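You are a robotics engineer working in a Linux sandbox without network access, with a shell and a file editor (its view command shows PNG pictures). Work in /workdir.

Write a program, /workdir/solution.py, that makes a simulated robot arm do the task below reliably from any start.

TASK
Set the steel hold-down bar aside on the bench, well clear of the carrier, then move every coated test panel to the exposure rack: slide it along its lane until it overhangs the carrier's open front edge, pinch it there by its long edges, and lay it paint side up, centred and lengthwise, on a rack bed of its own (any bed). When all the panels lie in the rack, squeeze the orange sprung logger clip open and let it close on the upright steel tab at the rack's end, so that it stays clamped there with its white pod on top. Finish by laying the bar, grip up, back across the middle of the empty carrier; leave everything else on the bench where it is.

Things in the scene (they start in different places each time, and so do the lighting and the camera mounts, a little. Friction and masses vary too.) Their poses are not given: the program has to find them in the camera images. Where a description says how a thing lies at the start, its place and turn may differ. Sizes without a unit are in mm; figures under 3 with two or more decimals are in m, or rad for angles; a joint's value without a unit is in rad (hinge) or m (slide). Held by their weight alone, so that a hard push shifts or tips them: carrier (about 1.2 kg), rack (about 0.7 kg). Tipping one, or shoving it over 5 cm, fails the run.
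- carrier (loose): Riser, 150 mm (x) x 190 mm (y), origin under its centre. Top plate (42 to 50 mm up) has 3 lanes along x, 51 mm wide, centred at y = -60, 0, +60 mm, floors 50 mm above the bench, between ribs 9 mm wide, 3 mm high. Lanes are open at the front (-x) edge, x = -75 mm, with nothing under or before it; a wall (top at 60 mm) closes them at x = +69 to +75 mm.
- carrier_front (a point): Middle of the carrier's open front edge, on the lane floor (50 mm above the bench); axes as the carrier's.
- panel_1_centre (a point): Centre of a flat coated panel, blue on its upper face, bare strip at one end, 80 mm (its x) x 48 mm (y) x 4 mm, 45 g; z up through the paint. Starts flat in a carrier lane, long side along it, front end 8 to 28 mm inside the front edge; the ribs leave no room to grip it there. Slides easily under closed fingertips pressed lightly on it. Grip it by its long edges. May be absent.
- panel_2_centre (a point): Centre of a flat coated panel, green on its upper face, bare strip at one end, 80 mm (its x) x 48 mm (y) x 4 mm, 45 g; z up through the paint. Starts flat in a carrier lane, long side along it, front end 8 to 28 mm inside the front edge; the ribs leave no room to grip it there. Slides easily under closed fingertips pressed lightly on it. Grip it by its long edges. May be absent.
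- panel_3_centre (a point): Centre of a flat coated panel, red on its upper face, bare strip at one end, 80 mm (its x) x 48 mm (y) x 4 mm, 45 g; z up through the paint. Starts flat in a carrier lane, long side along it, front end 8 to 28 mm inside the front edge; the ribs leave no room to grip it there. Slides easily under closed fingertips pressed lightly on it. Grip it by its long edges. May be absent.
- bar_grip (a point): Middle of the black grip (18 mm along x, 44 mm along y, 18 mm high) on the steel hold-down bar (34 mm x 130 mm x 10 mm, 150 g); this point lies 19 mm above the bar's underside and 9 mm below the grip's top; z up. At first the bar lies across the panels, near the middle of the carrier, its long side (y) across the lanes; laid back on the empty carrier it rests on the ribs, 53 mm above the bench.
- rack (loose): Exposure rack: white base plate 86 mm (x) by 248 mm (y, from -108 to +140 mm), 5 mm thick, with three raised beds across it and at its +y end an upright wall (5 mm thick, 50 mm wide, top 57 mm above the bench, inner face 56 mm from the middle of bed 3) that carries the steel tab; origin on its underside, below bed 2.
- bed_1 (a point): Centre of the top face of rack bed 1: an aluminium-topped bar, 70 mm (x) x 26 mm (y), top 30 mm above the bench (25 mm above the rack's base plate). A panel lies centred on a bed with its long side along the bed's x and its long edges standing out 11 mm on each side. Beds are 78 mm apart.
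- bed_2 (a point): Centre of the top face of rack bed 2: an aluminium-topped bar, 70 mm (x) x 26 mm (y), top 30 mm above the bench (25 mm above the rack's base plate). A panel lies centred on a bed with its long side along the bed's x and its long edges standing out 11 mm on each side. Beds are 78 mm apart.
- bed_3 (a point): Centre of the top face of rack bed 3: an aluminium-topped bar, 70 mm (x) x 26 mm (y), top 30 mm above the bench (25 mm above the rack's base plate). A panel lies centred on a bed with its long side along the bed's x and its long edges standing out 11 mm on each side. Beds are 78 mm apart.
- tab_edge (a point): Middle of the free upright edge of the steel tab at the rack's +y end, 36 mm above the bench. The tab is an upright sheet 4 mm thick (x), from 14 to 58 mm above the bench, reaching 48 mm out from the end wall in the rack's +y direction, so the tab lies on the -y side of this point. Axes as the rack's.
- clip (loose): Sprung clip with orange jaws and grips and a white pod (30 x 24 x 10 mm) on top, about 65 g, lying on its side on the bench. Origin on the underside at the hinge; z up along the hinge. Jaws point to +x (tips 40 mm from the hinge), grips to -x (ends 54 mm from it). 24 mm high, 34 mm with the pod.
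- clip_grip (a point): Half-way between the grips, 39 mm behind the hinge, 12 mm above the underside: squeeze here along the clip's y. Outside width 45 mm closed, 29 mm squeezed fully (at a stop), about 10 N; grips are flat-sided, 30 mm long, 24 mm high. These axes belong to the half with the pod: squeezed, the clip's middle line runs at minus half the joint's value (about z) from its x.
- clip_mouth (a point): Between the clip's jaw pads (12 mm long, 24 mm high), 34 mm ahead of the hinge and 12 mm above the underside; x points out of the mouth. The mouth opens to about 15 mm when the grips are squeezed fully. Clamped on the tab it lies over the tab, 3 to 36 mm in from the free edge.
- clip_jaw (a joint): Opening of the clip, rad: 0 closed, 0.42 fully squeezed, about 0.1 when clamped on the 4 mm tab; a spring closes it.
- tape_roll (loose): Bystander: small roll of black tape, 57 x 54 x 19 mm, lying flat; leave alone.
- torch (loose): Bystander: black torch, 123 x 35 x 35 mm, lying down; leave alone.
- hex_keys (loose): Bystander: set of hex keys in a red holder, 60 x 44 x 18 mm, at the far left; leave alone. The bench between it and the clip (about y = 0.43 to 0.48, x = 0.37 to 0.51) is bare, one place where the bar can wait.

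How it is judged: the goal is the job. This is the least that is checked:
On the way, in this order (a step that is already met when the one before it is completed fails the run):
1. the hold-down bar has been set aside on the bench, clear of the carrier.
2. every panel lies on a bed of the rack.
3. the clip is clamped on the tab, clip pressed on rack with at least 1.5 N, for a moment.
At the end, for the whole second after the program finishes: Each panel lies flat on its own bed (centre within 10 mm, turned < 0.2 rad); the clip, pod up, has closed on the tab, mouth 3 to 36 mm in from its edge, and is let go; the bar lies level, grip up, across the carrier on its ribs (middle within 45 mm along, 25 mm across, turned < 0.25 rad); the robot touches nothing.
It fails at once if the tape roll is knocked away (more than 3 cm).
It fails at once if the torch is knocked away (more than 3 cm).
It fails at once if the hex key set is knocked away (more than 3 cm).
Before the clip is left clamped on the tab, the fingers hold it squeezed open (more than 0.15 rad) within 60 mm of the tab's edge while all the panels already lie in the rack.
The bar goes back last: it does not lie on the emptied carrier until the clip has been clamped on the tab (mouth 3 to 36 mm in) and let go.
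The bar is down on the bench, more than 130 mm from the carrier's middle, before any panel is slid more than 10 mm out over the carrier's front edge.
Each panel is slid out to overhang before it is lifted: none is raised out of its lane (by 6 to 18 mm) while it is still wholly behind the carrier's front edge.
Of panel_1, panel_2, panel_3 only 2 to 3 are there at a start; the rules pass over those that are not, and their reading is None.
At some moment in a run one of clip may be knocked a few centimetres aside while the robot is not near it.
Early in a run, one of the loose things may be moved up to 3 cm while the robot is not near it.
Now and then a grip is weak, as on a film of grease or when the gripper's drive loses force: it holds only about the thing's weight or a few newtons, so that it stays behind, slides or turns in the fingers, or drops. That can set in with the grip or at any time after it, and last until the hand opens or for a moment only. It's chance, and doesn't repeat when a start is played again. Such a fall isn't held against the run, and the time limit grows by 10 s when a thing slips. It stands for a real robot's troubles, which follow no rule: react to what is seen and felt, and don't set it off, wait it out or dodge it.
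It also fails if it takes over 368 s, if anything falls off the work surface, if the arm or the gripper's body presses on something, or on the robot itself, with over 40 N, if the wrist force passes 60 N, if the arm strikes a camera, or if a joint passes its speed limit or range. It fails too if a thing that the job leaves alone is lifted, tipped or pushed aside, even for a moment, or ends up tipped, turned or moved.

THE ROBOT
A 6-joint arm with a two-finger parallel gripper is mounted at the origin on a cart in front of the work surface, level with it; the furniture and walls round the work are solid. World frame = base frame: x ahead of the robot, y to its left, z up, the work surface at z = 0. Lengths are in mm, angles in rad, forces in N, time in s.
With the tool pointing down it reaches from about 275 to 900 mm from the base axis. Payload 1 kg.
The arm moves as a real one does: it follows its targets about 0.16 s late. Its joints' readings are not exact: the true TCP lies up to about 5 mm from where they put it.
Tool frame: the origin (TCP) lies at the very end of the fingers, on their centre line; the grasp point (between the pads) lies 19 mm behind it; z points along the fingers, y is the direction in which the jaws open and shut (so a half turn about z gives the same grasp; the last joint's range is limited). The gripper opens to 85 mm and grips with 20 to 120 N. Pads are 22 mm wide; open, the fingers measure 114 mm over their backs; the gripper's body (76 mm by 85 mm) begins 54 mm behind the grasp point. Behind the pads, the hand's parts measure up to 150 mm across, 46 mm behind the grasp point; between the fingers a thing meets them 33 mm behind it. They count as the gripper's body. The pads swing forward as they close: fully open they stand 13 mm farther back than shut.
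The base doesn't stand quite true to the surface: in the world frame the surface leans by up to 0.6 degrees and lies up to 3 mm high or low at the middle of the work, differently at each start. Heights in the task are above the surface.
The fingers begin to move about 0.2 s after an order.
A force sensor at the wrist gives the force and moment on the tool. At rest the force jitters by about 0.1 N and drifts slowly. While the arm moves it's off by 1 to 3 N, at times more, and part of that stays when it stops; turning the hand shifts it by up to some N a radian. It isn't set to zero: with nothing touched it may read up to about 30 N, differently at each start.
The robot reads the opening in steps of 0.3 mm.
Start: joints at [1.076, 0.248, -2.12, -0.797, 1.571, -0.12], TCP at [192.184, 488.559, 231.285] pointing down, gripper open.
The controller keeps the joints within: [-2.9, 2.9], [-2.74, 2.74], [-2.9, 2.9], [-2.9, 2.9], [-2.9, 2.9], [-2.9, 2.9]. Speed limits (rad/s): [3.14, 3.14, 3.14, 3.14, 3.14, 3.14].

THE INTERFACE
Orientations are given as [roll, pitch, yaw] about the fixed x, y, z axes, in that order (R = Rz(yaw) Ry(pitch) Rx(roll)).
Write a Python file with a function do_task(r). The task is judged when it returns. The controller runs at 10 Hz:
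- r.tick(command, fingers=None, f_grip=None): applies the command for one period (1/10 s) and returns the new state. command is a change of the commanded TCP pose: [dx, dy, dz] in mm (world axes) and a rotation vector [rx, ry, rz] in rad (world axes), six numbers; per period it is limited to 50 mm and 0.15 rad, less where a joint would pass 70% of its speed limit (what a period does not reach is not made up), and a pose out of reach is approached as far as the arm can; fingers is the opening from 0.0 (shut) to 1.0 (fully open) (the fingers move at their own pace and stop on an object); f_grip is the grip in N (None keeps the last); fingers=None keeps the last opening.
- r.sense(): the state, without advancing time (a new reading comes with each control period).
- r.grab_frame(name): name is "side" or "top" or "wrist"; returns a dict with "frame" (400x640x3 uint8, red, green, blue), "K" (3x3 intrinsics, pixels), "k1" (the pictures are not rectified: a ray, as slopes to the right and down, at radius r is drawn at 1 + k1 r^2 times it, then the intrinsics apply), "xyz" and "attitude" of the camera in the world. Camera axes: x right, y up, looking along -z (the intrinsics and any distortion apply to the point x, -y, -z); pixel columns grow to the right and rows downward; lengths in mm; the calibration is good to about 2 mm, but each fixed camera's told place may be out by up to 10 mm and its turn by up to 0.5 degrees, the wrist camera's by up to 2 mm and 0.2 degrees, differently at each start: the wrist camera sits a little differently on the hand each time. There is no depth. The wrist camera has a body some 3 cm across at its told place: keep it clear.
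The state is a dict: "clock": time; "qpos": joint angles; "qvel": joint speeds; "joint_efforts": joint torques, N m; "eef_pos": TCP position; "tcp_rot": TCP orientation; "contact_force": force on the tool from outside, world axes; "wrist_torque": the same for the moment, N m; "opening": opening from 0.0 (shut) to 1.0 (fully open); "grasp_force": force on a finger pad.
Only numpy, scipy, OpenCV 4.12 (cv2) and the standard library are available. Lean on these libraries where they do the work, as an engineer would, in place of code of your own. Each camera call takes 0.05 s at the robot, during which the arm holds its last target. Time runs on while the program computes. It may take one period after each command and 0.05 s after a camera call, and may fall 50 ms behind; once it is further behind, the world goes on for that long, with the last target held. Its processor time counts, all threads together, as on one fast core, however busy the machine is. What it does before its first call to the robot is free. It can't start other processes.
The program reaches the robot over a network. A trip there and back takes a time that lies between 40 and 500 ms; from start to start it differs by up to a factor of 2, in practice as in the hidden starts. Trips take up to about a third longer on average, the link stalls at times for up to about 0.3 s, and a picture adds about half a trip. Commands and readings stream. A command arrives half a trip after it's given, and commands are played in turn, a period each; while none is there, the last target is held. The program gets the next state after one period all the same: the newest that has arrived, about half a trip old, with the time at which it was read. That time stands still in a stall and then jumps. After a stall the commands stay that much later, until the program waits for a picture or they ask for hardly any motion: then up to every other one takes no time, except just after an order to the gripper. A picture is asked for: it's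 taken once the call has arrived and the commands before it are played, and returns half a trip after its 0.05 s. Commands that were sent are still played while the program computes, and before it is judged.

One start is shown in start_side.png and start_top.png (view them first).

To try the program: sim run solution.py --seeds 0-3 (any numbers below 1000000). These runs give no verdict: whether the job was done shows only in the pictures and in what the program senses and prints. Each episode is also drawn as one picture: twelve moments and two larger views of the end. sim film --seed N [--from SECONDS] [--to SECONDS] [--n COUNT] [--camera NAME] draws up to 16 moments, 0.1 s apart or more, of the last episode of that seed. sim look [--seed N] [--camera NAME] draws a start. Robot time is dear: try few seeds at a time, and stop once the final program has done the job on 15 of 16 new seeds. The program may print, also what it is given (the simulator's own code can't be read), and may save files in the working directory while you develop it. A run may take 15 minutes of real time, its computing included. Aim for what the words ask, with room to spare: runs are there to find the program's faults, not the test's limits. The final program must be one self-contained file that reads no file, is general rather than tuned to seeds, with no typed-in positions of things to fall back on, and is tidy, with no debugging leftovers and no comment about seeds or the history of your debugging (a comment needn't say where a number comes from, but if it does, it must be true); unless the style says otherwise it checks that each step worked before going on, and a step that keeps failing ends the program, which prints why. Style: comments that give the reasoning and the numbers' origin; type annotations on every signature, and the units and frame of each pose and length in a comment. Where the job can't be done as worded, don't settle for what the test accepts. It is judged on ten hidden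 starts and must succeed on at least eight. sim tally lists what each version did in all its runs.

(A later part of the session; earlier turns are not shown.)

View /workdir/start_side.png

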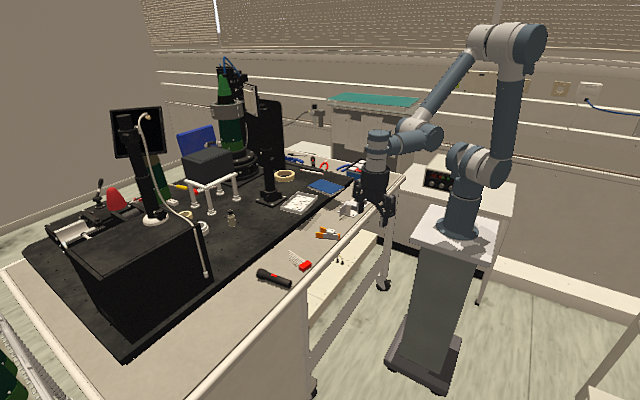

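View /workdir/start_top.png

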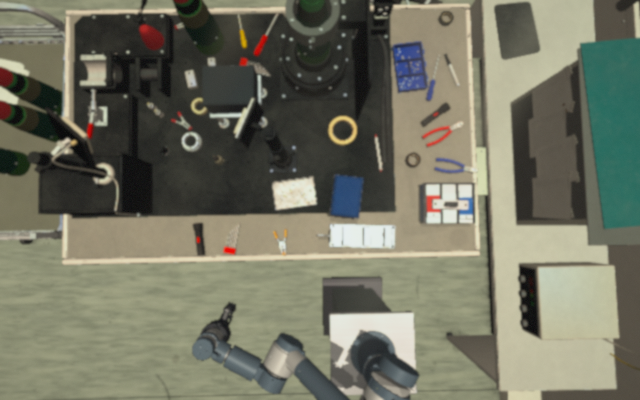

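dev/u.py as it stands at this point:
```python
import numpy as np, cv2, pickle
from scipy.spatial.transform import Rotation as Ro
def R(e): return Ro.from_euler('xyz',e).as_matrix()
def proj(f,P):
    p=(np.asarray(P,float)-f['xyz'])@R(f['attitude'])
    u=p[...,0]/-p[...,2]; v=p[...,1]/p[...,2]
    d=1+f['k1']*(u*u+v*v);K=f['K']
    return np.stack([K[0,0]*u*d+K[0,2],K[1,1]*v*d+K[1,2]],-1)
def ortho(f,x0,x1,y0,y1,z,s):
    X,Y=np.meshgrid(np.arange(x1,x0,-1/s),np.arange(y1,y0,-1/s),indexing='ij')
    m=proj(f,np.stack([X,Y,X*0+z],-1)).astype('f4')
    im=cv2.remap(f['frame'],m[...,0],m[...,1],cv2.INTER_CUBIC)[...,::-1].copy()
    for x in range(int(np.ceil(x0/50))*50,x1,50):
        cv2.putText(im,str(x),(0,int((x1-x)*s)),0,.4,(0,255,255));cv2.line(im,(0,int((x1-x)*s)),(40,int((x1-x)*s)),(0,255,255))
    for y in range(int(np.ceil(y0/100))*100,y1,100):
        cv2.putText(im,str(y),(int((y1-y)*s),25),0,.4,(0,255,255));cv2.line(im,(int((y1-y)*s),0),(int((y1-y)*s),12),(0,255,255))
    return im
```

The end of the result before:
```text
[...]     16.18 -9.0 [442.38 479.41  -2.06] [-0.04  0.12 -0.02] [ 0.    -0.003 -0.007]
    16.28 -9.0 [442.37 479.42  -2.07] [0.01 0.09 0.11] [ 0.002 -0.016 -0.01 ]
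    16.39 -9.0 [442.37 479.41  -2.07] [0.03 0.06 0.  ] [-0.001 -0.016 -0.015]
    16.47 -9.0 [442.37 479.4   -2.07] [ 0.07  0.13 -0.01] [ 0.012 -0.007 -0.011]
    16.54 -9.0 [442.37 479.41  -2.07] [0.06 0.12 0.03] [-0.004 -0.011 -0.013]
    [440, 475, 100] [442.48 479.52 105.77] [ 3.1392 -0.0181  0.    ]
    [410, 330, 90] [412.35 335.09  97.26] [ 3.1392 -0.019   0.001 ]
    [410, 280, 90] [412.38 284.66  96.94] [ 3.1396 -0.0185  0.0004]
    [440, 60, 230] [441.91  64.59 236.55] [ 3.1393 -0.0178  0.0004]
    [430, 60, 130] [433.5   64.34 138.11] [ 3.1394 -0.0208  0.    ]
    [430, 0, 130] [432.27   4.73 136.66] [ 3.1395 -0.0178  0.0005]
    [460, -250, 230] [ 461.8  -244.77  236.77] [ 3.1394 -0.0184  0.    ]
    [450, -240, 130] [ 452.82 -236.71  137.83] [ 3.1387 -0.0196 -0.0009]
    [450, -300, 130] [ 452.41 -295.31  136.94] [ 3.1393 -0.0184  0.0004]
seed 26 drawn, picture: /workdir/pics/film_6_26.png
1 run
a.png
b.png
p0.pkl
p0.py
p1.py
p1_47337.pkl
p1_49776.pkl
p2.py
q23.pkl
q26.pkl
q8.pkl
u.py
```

```bash
cd /workdir/dev; python3 -c "
from u import *
for n,o in (('q8.pkl','a'),('q23.pkl','b')):
  out=pickle.load(open(n,'rb'))
  ims=[f['frame'][...,::-1] for s,f in out][1:]
  cv2.imwrite(o+'.png',np.vstack([np.hstack(ims[i:i+3]) for i in (0,3,6)]))
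ims=[]
for n in ('q8','q23','q26'):
  out=pickle.load(open(n+'.pkl','rb'))
  ims.append(cv2.resize(out[0][1]['frame'][225:340,130:450,::-1],None,fx=5,fy=5,interpolation=cv2.INTER_CUBIC))
cv2.imwrite('c.png',(np.vstack(ims)/255.)**.6*255)
"
```

View /workdir/dev/a.png

View /workdir/dev/b.png

View /workdir/dev/c.png

```text
[ WARN:0@0.465] global loadsave.cpp:1063 imwrite_ Unsupported depth image for selected encoder is fallbacked to CV_8U.
```

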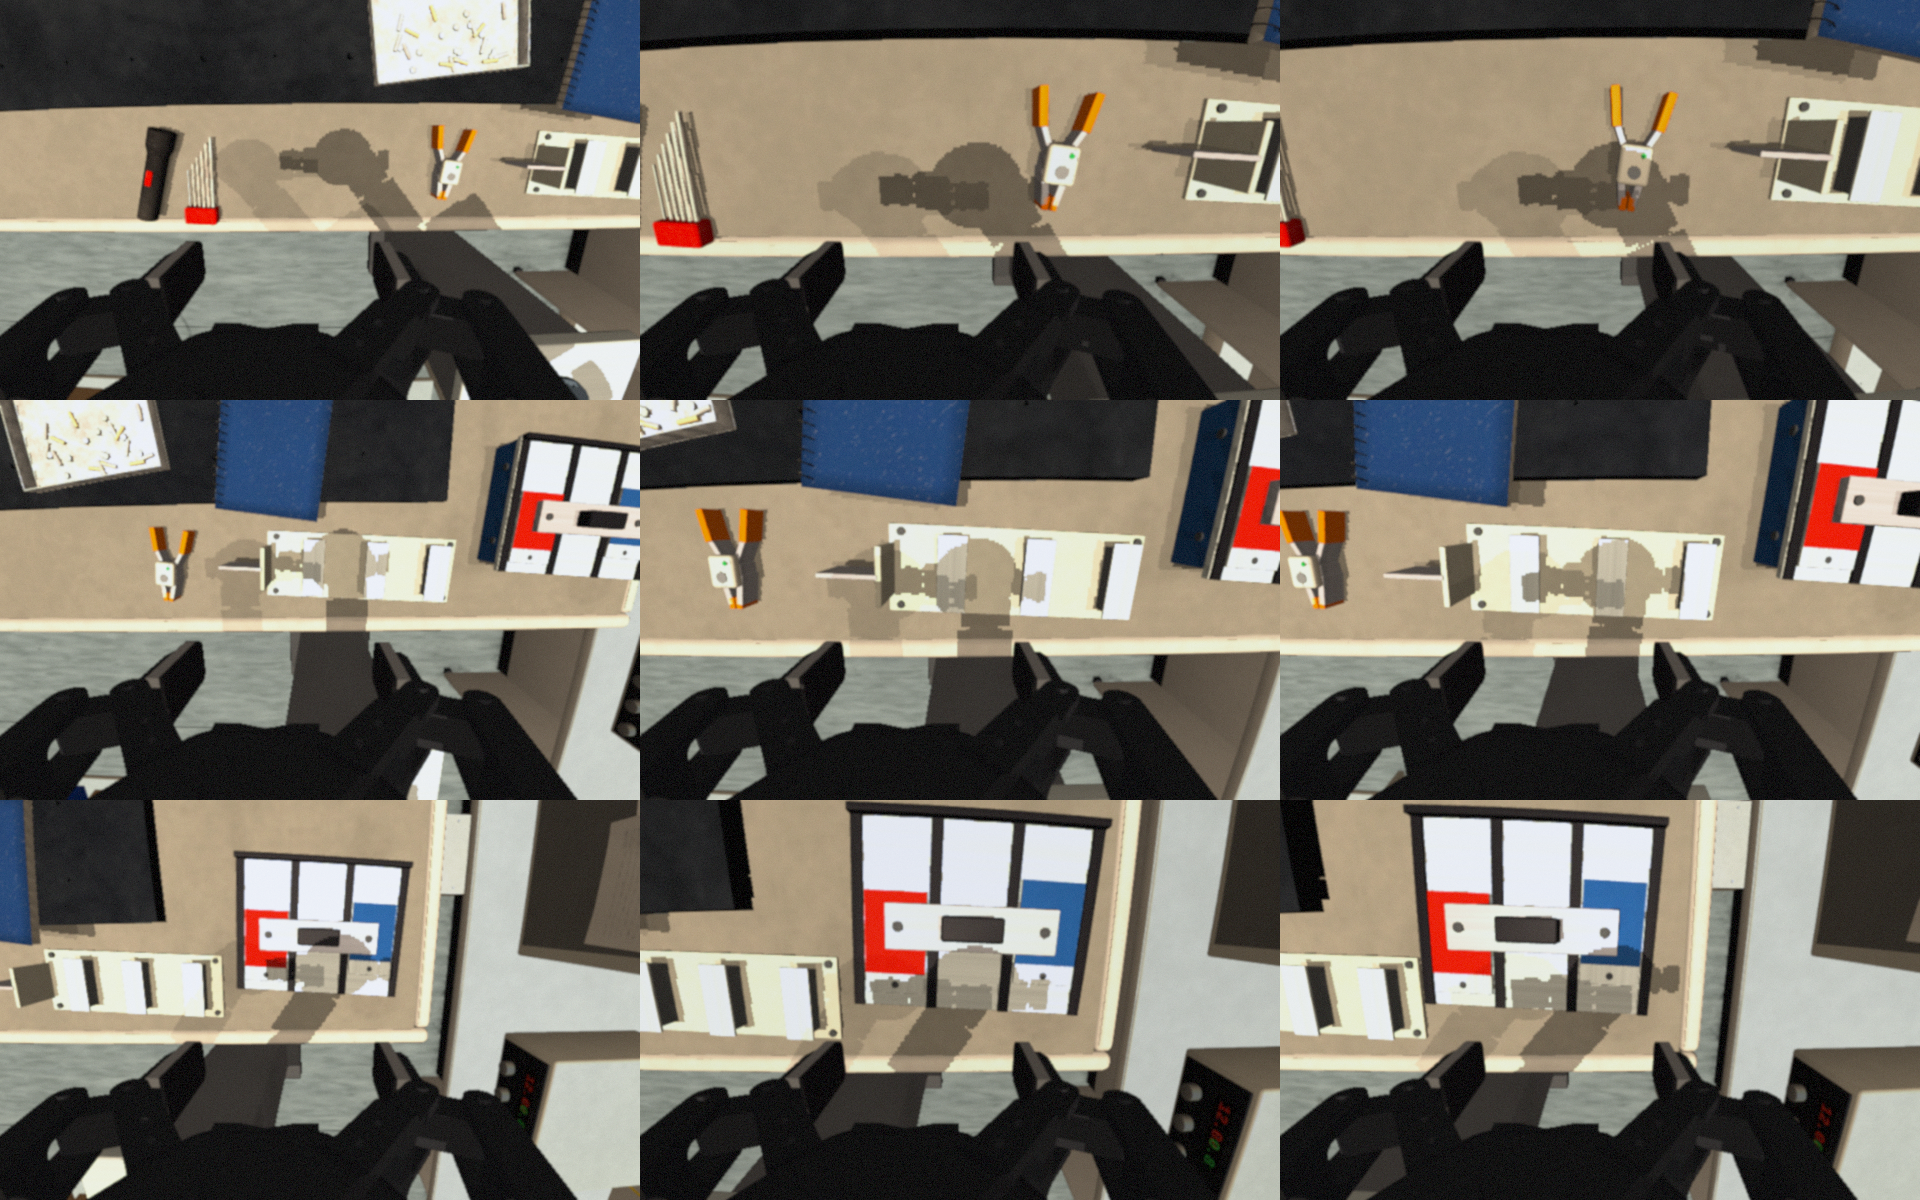

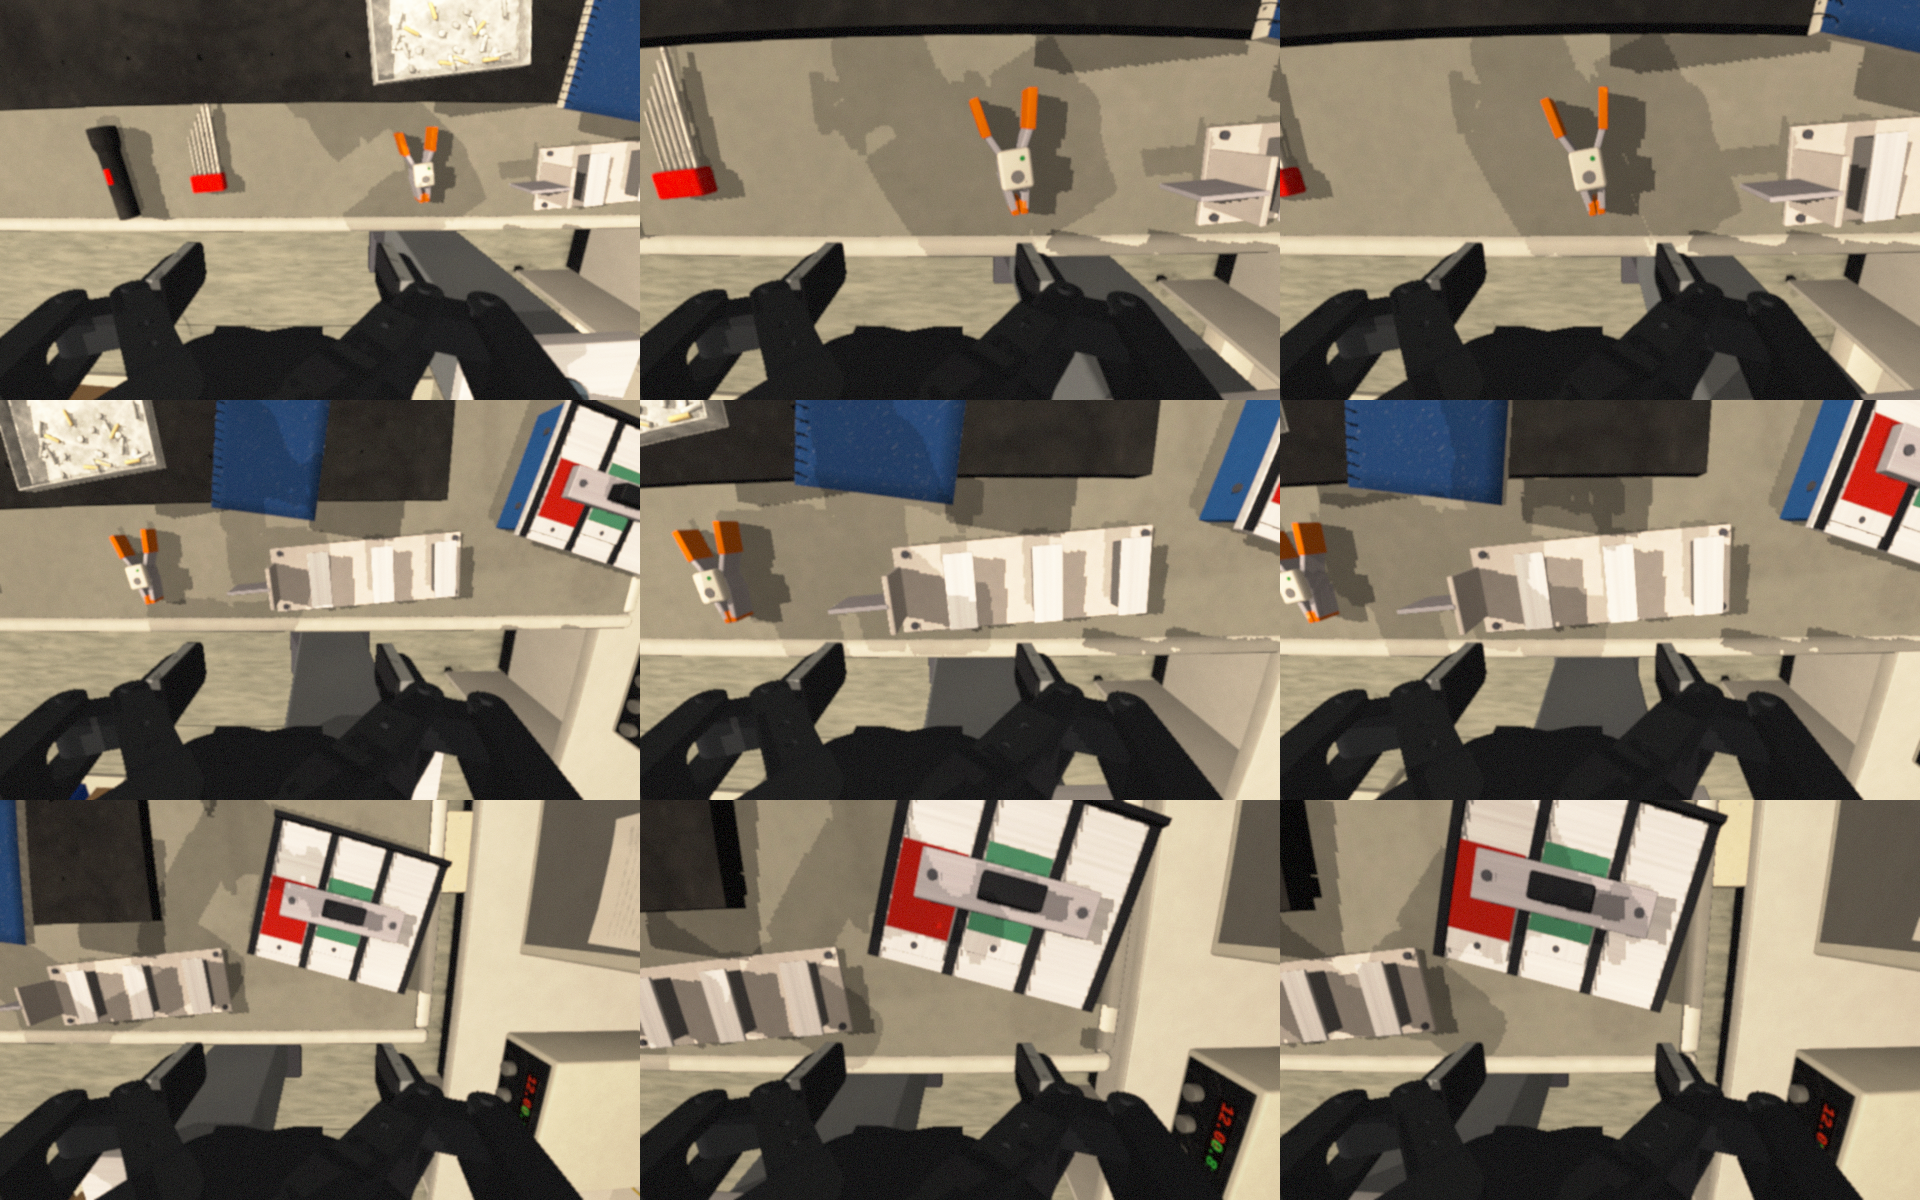

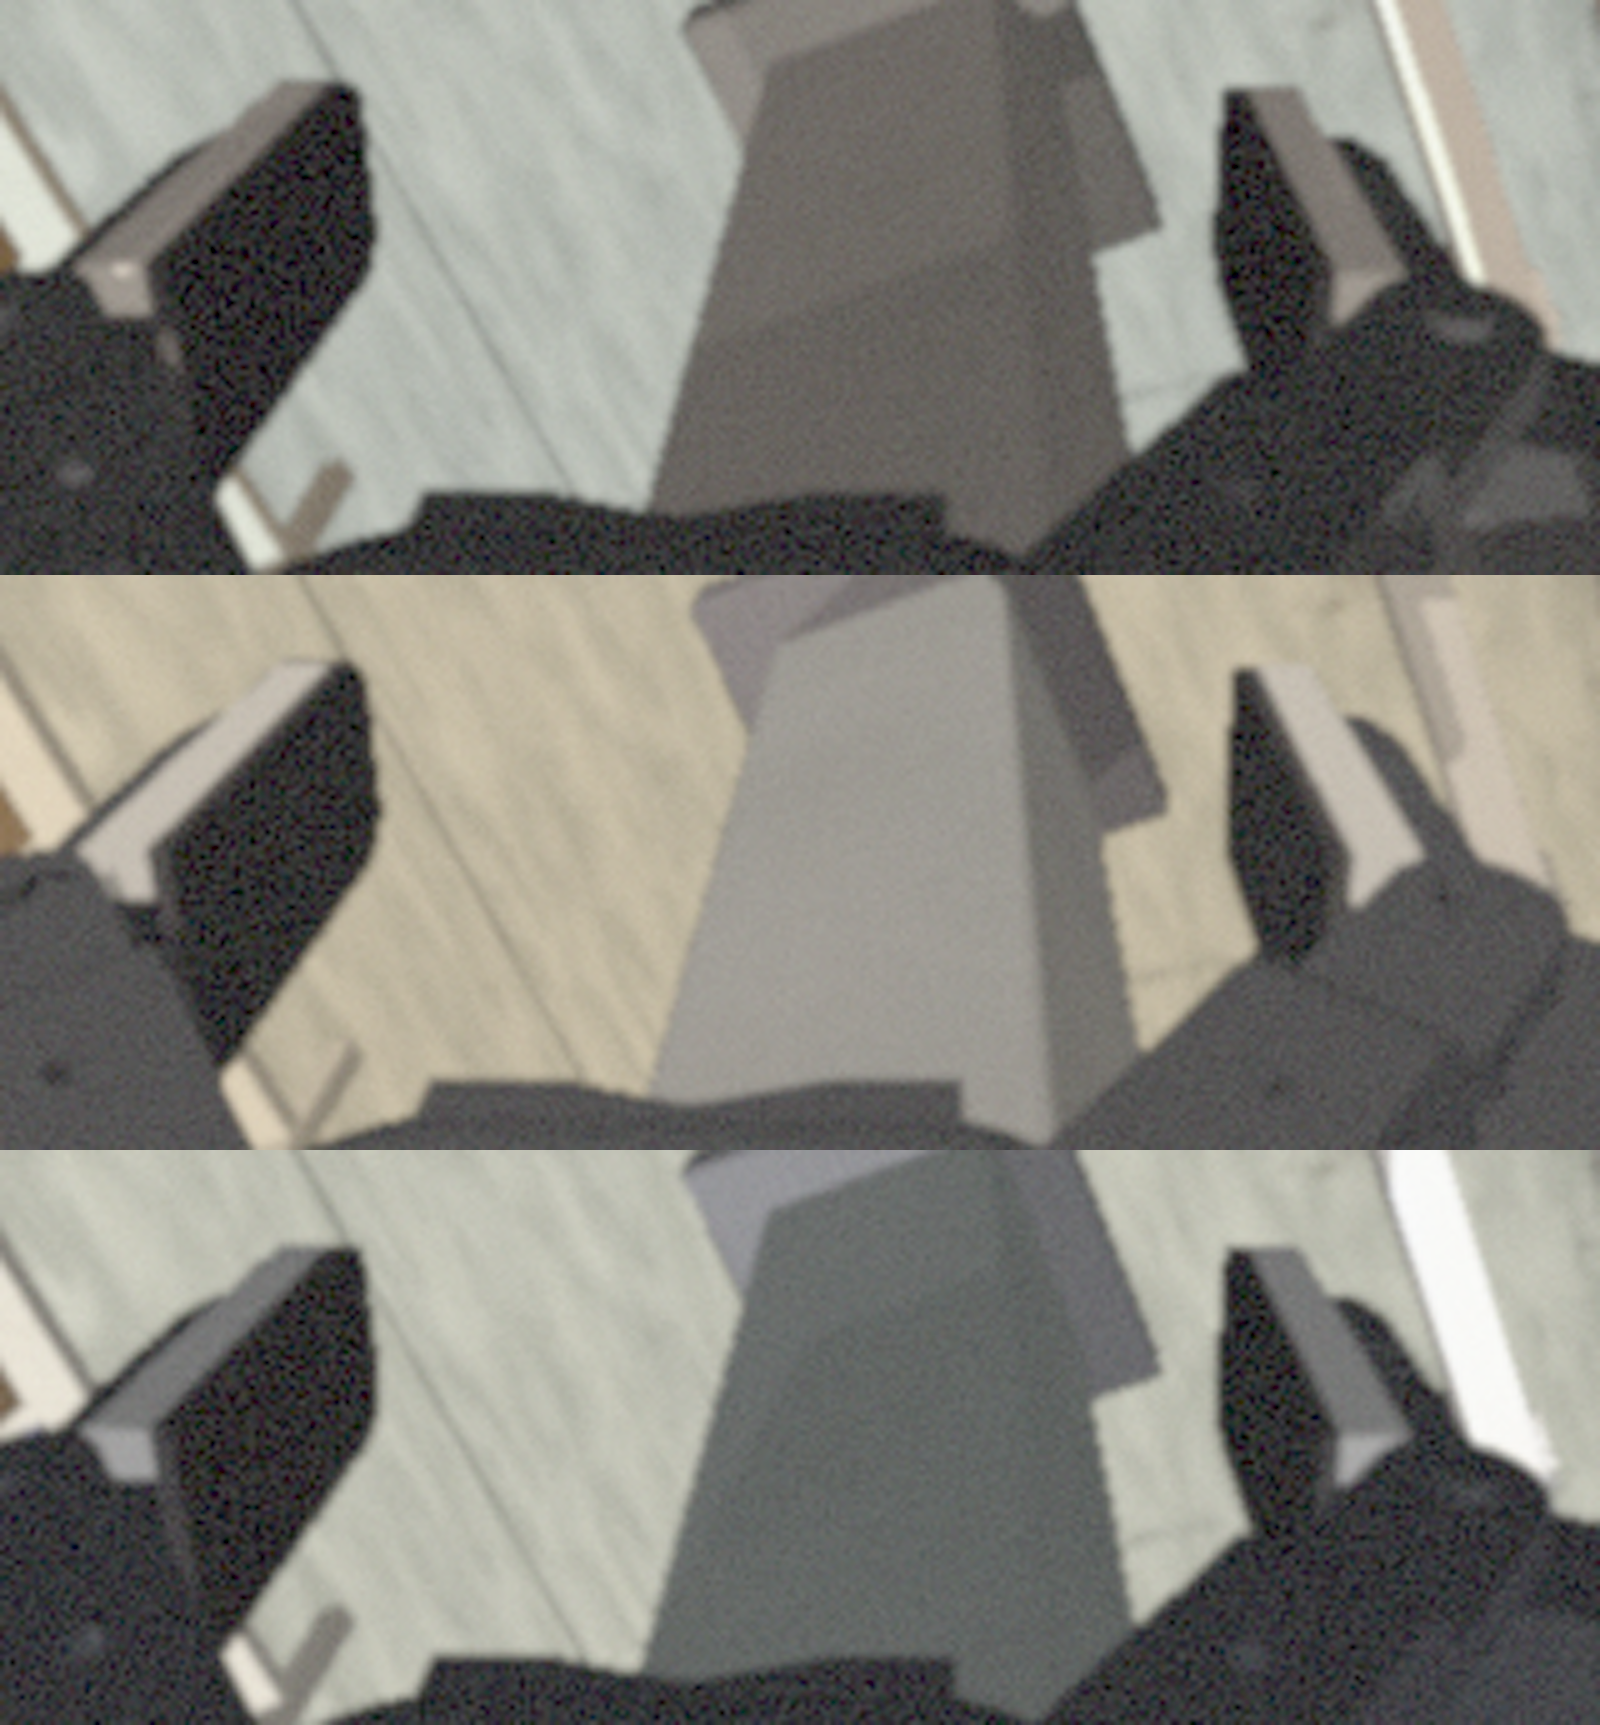

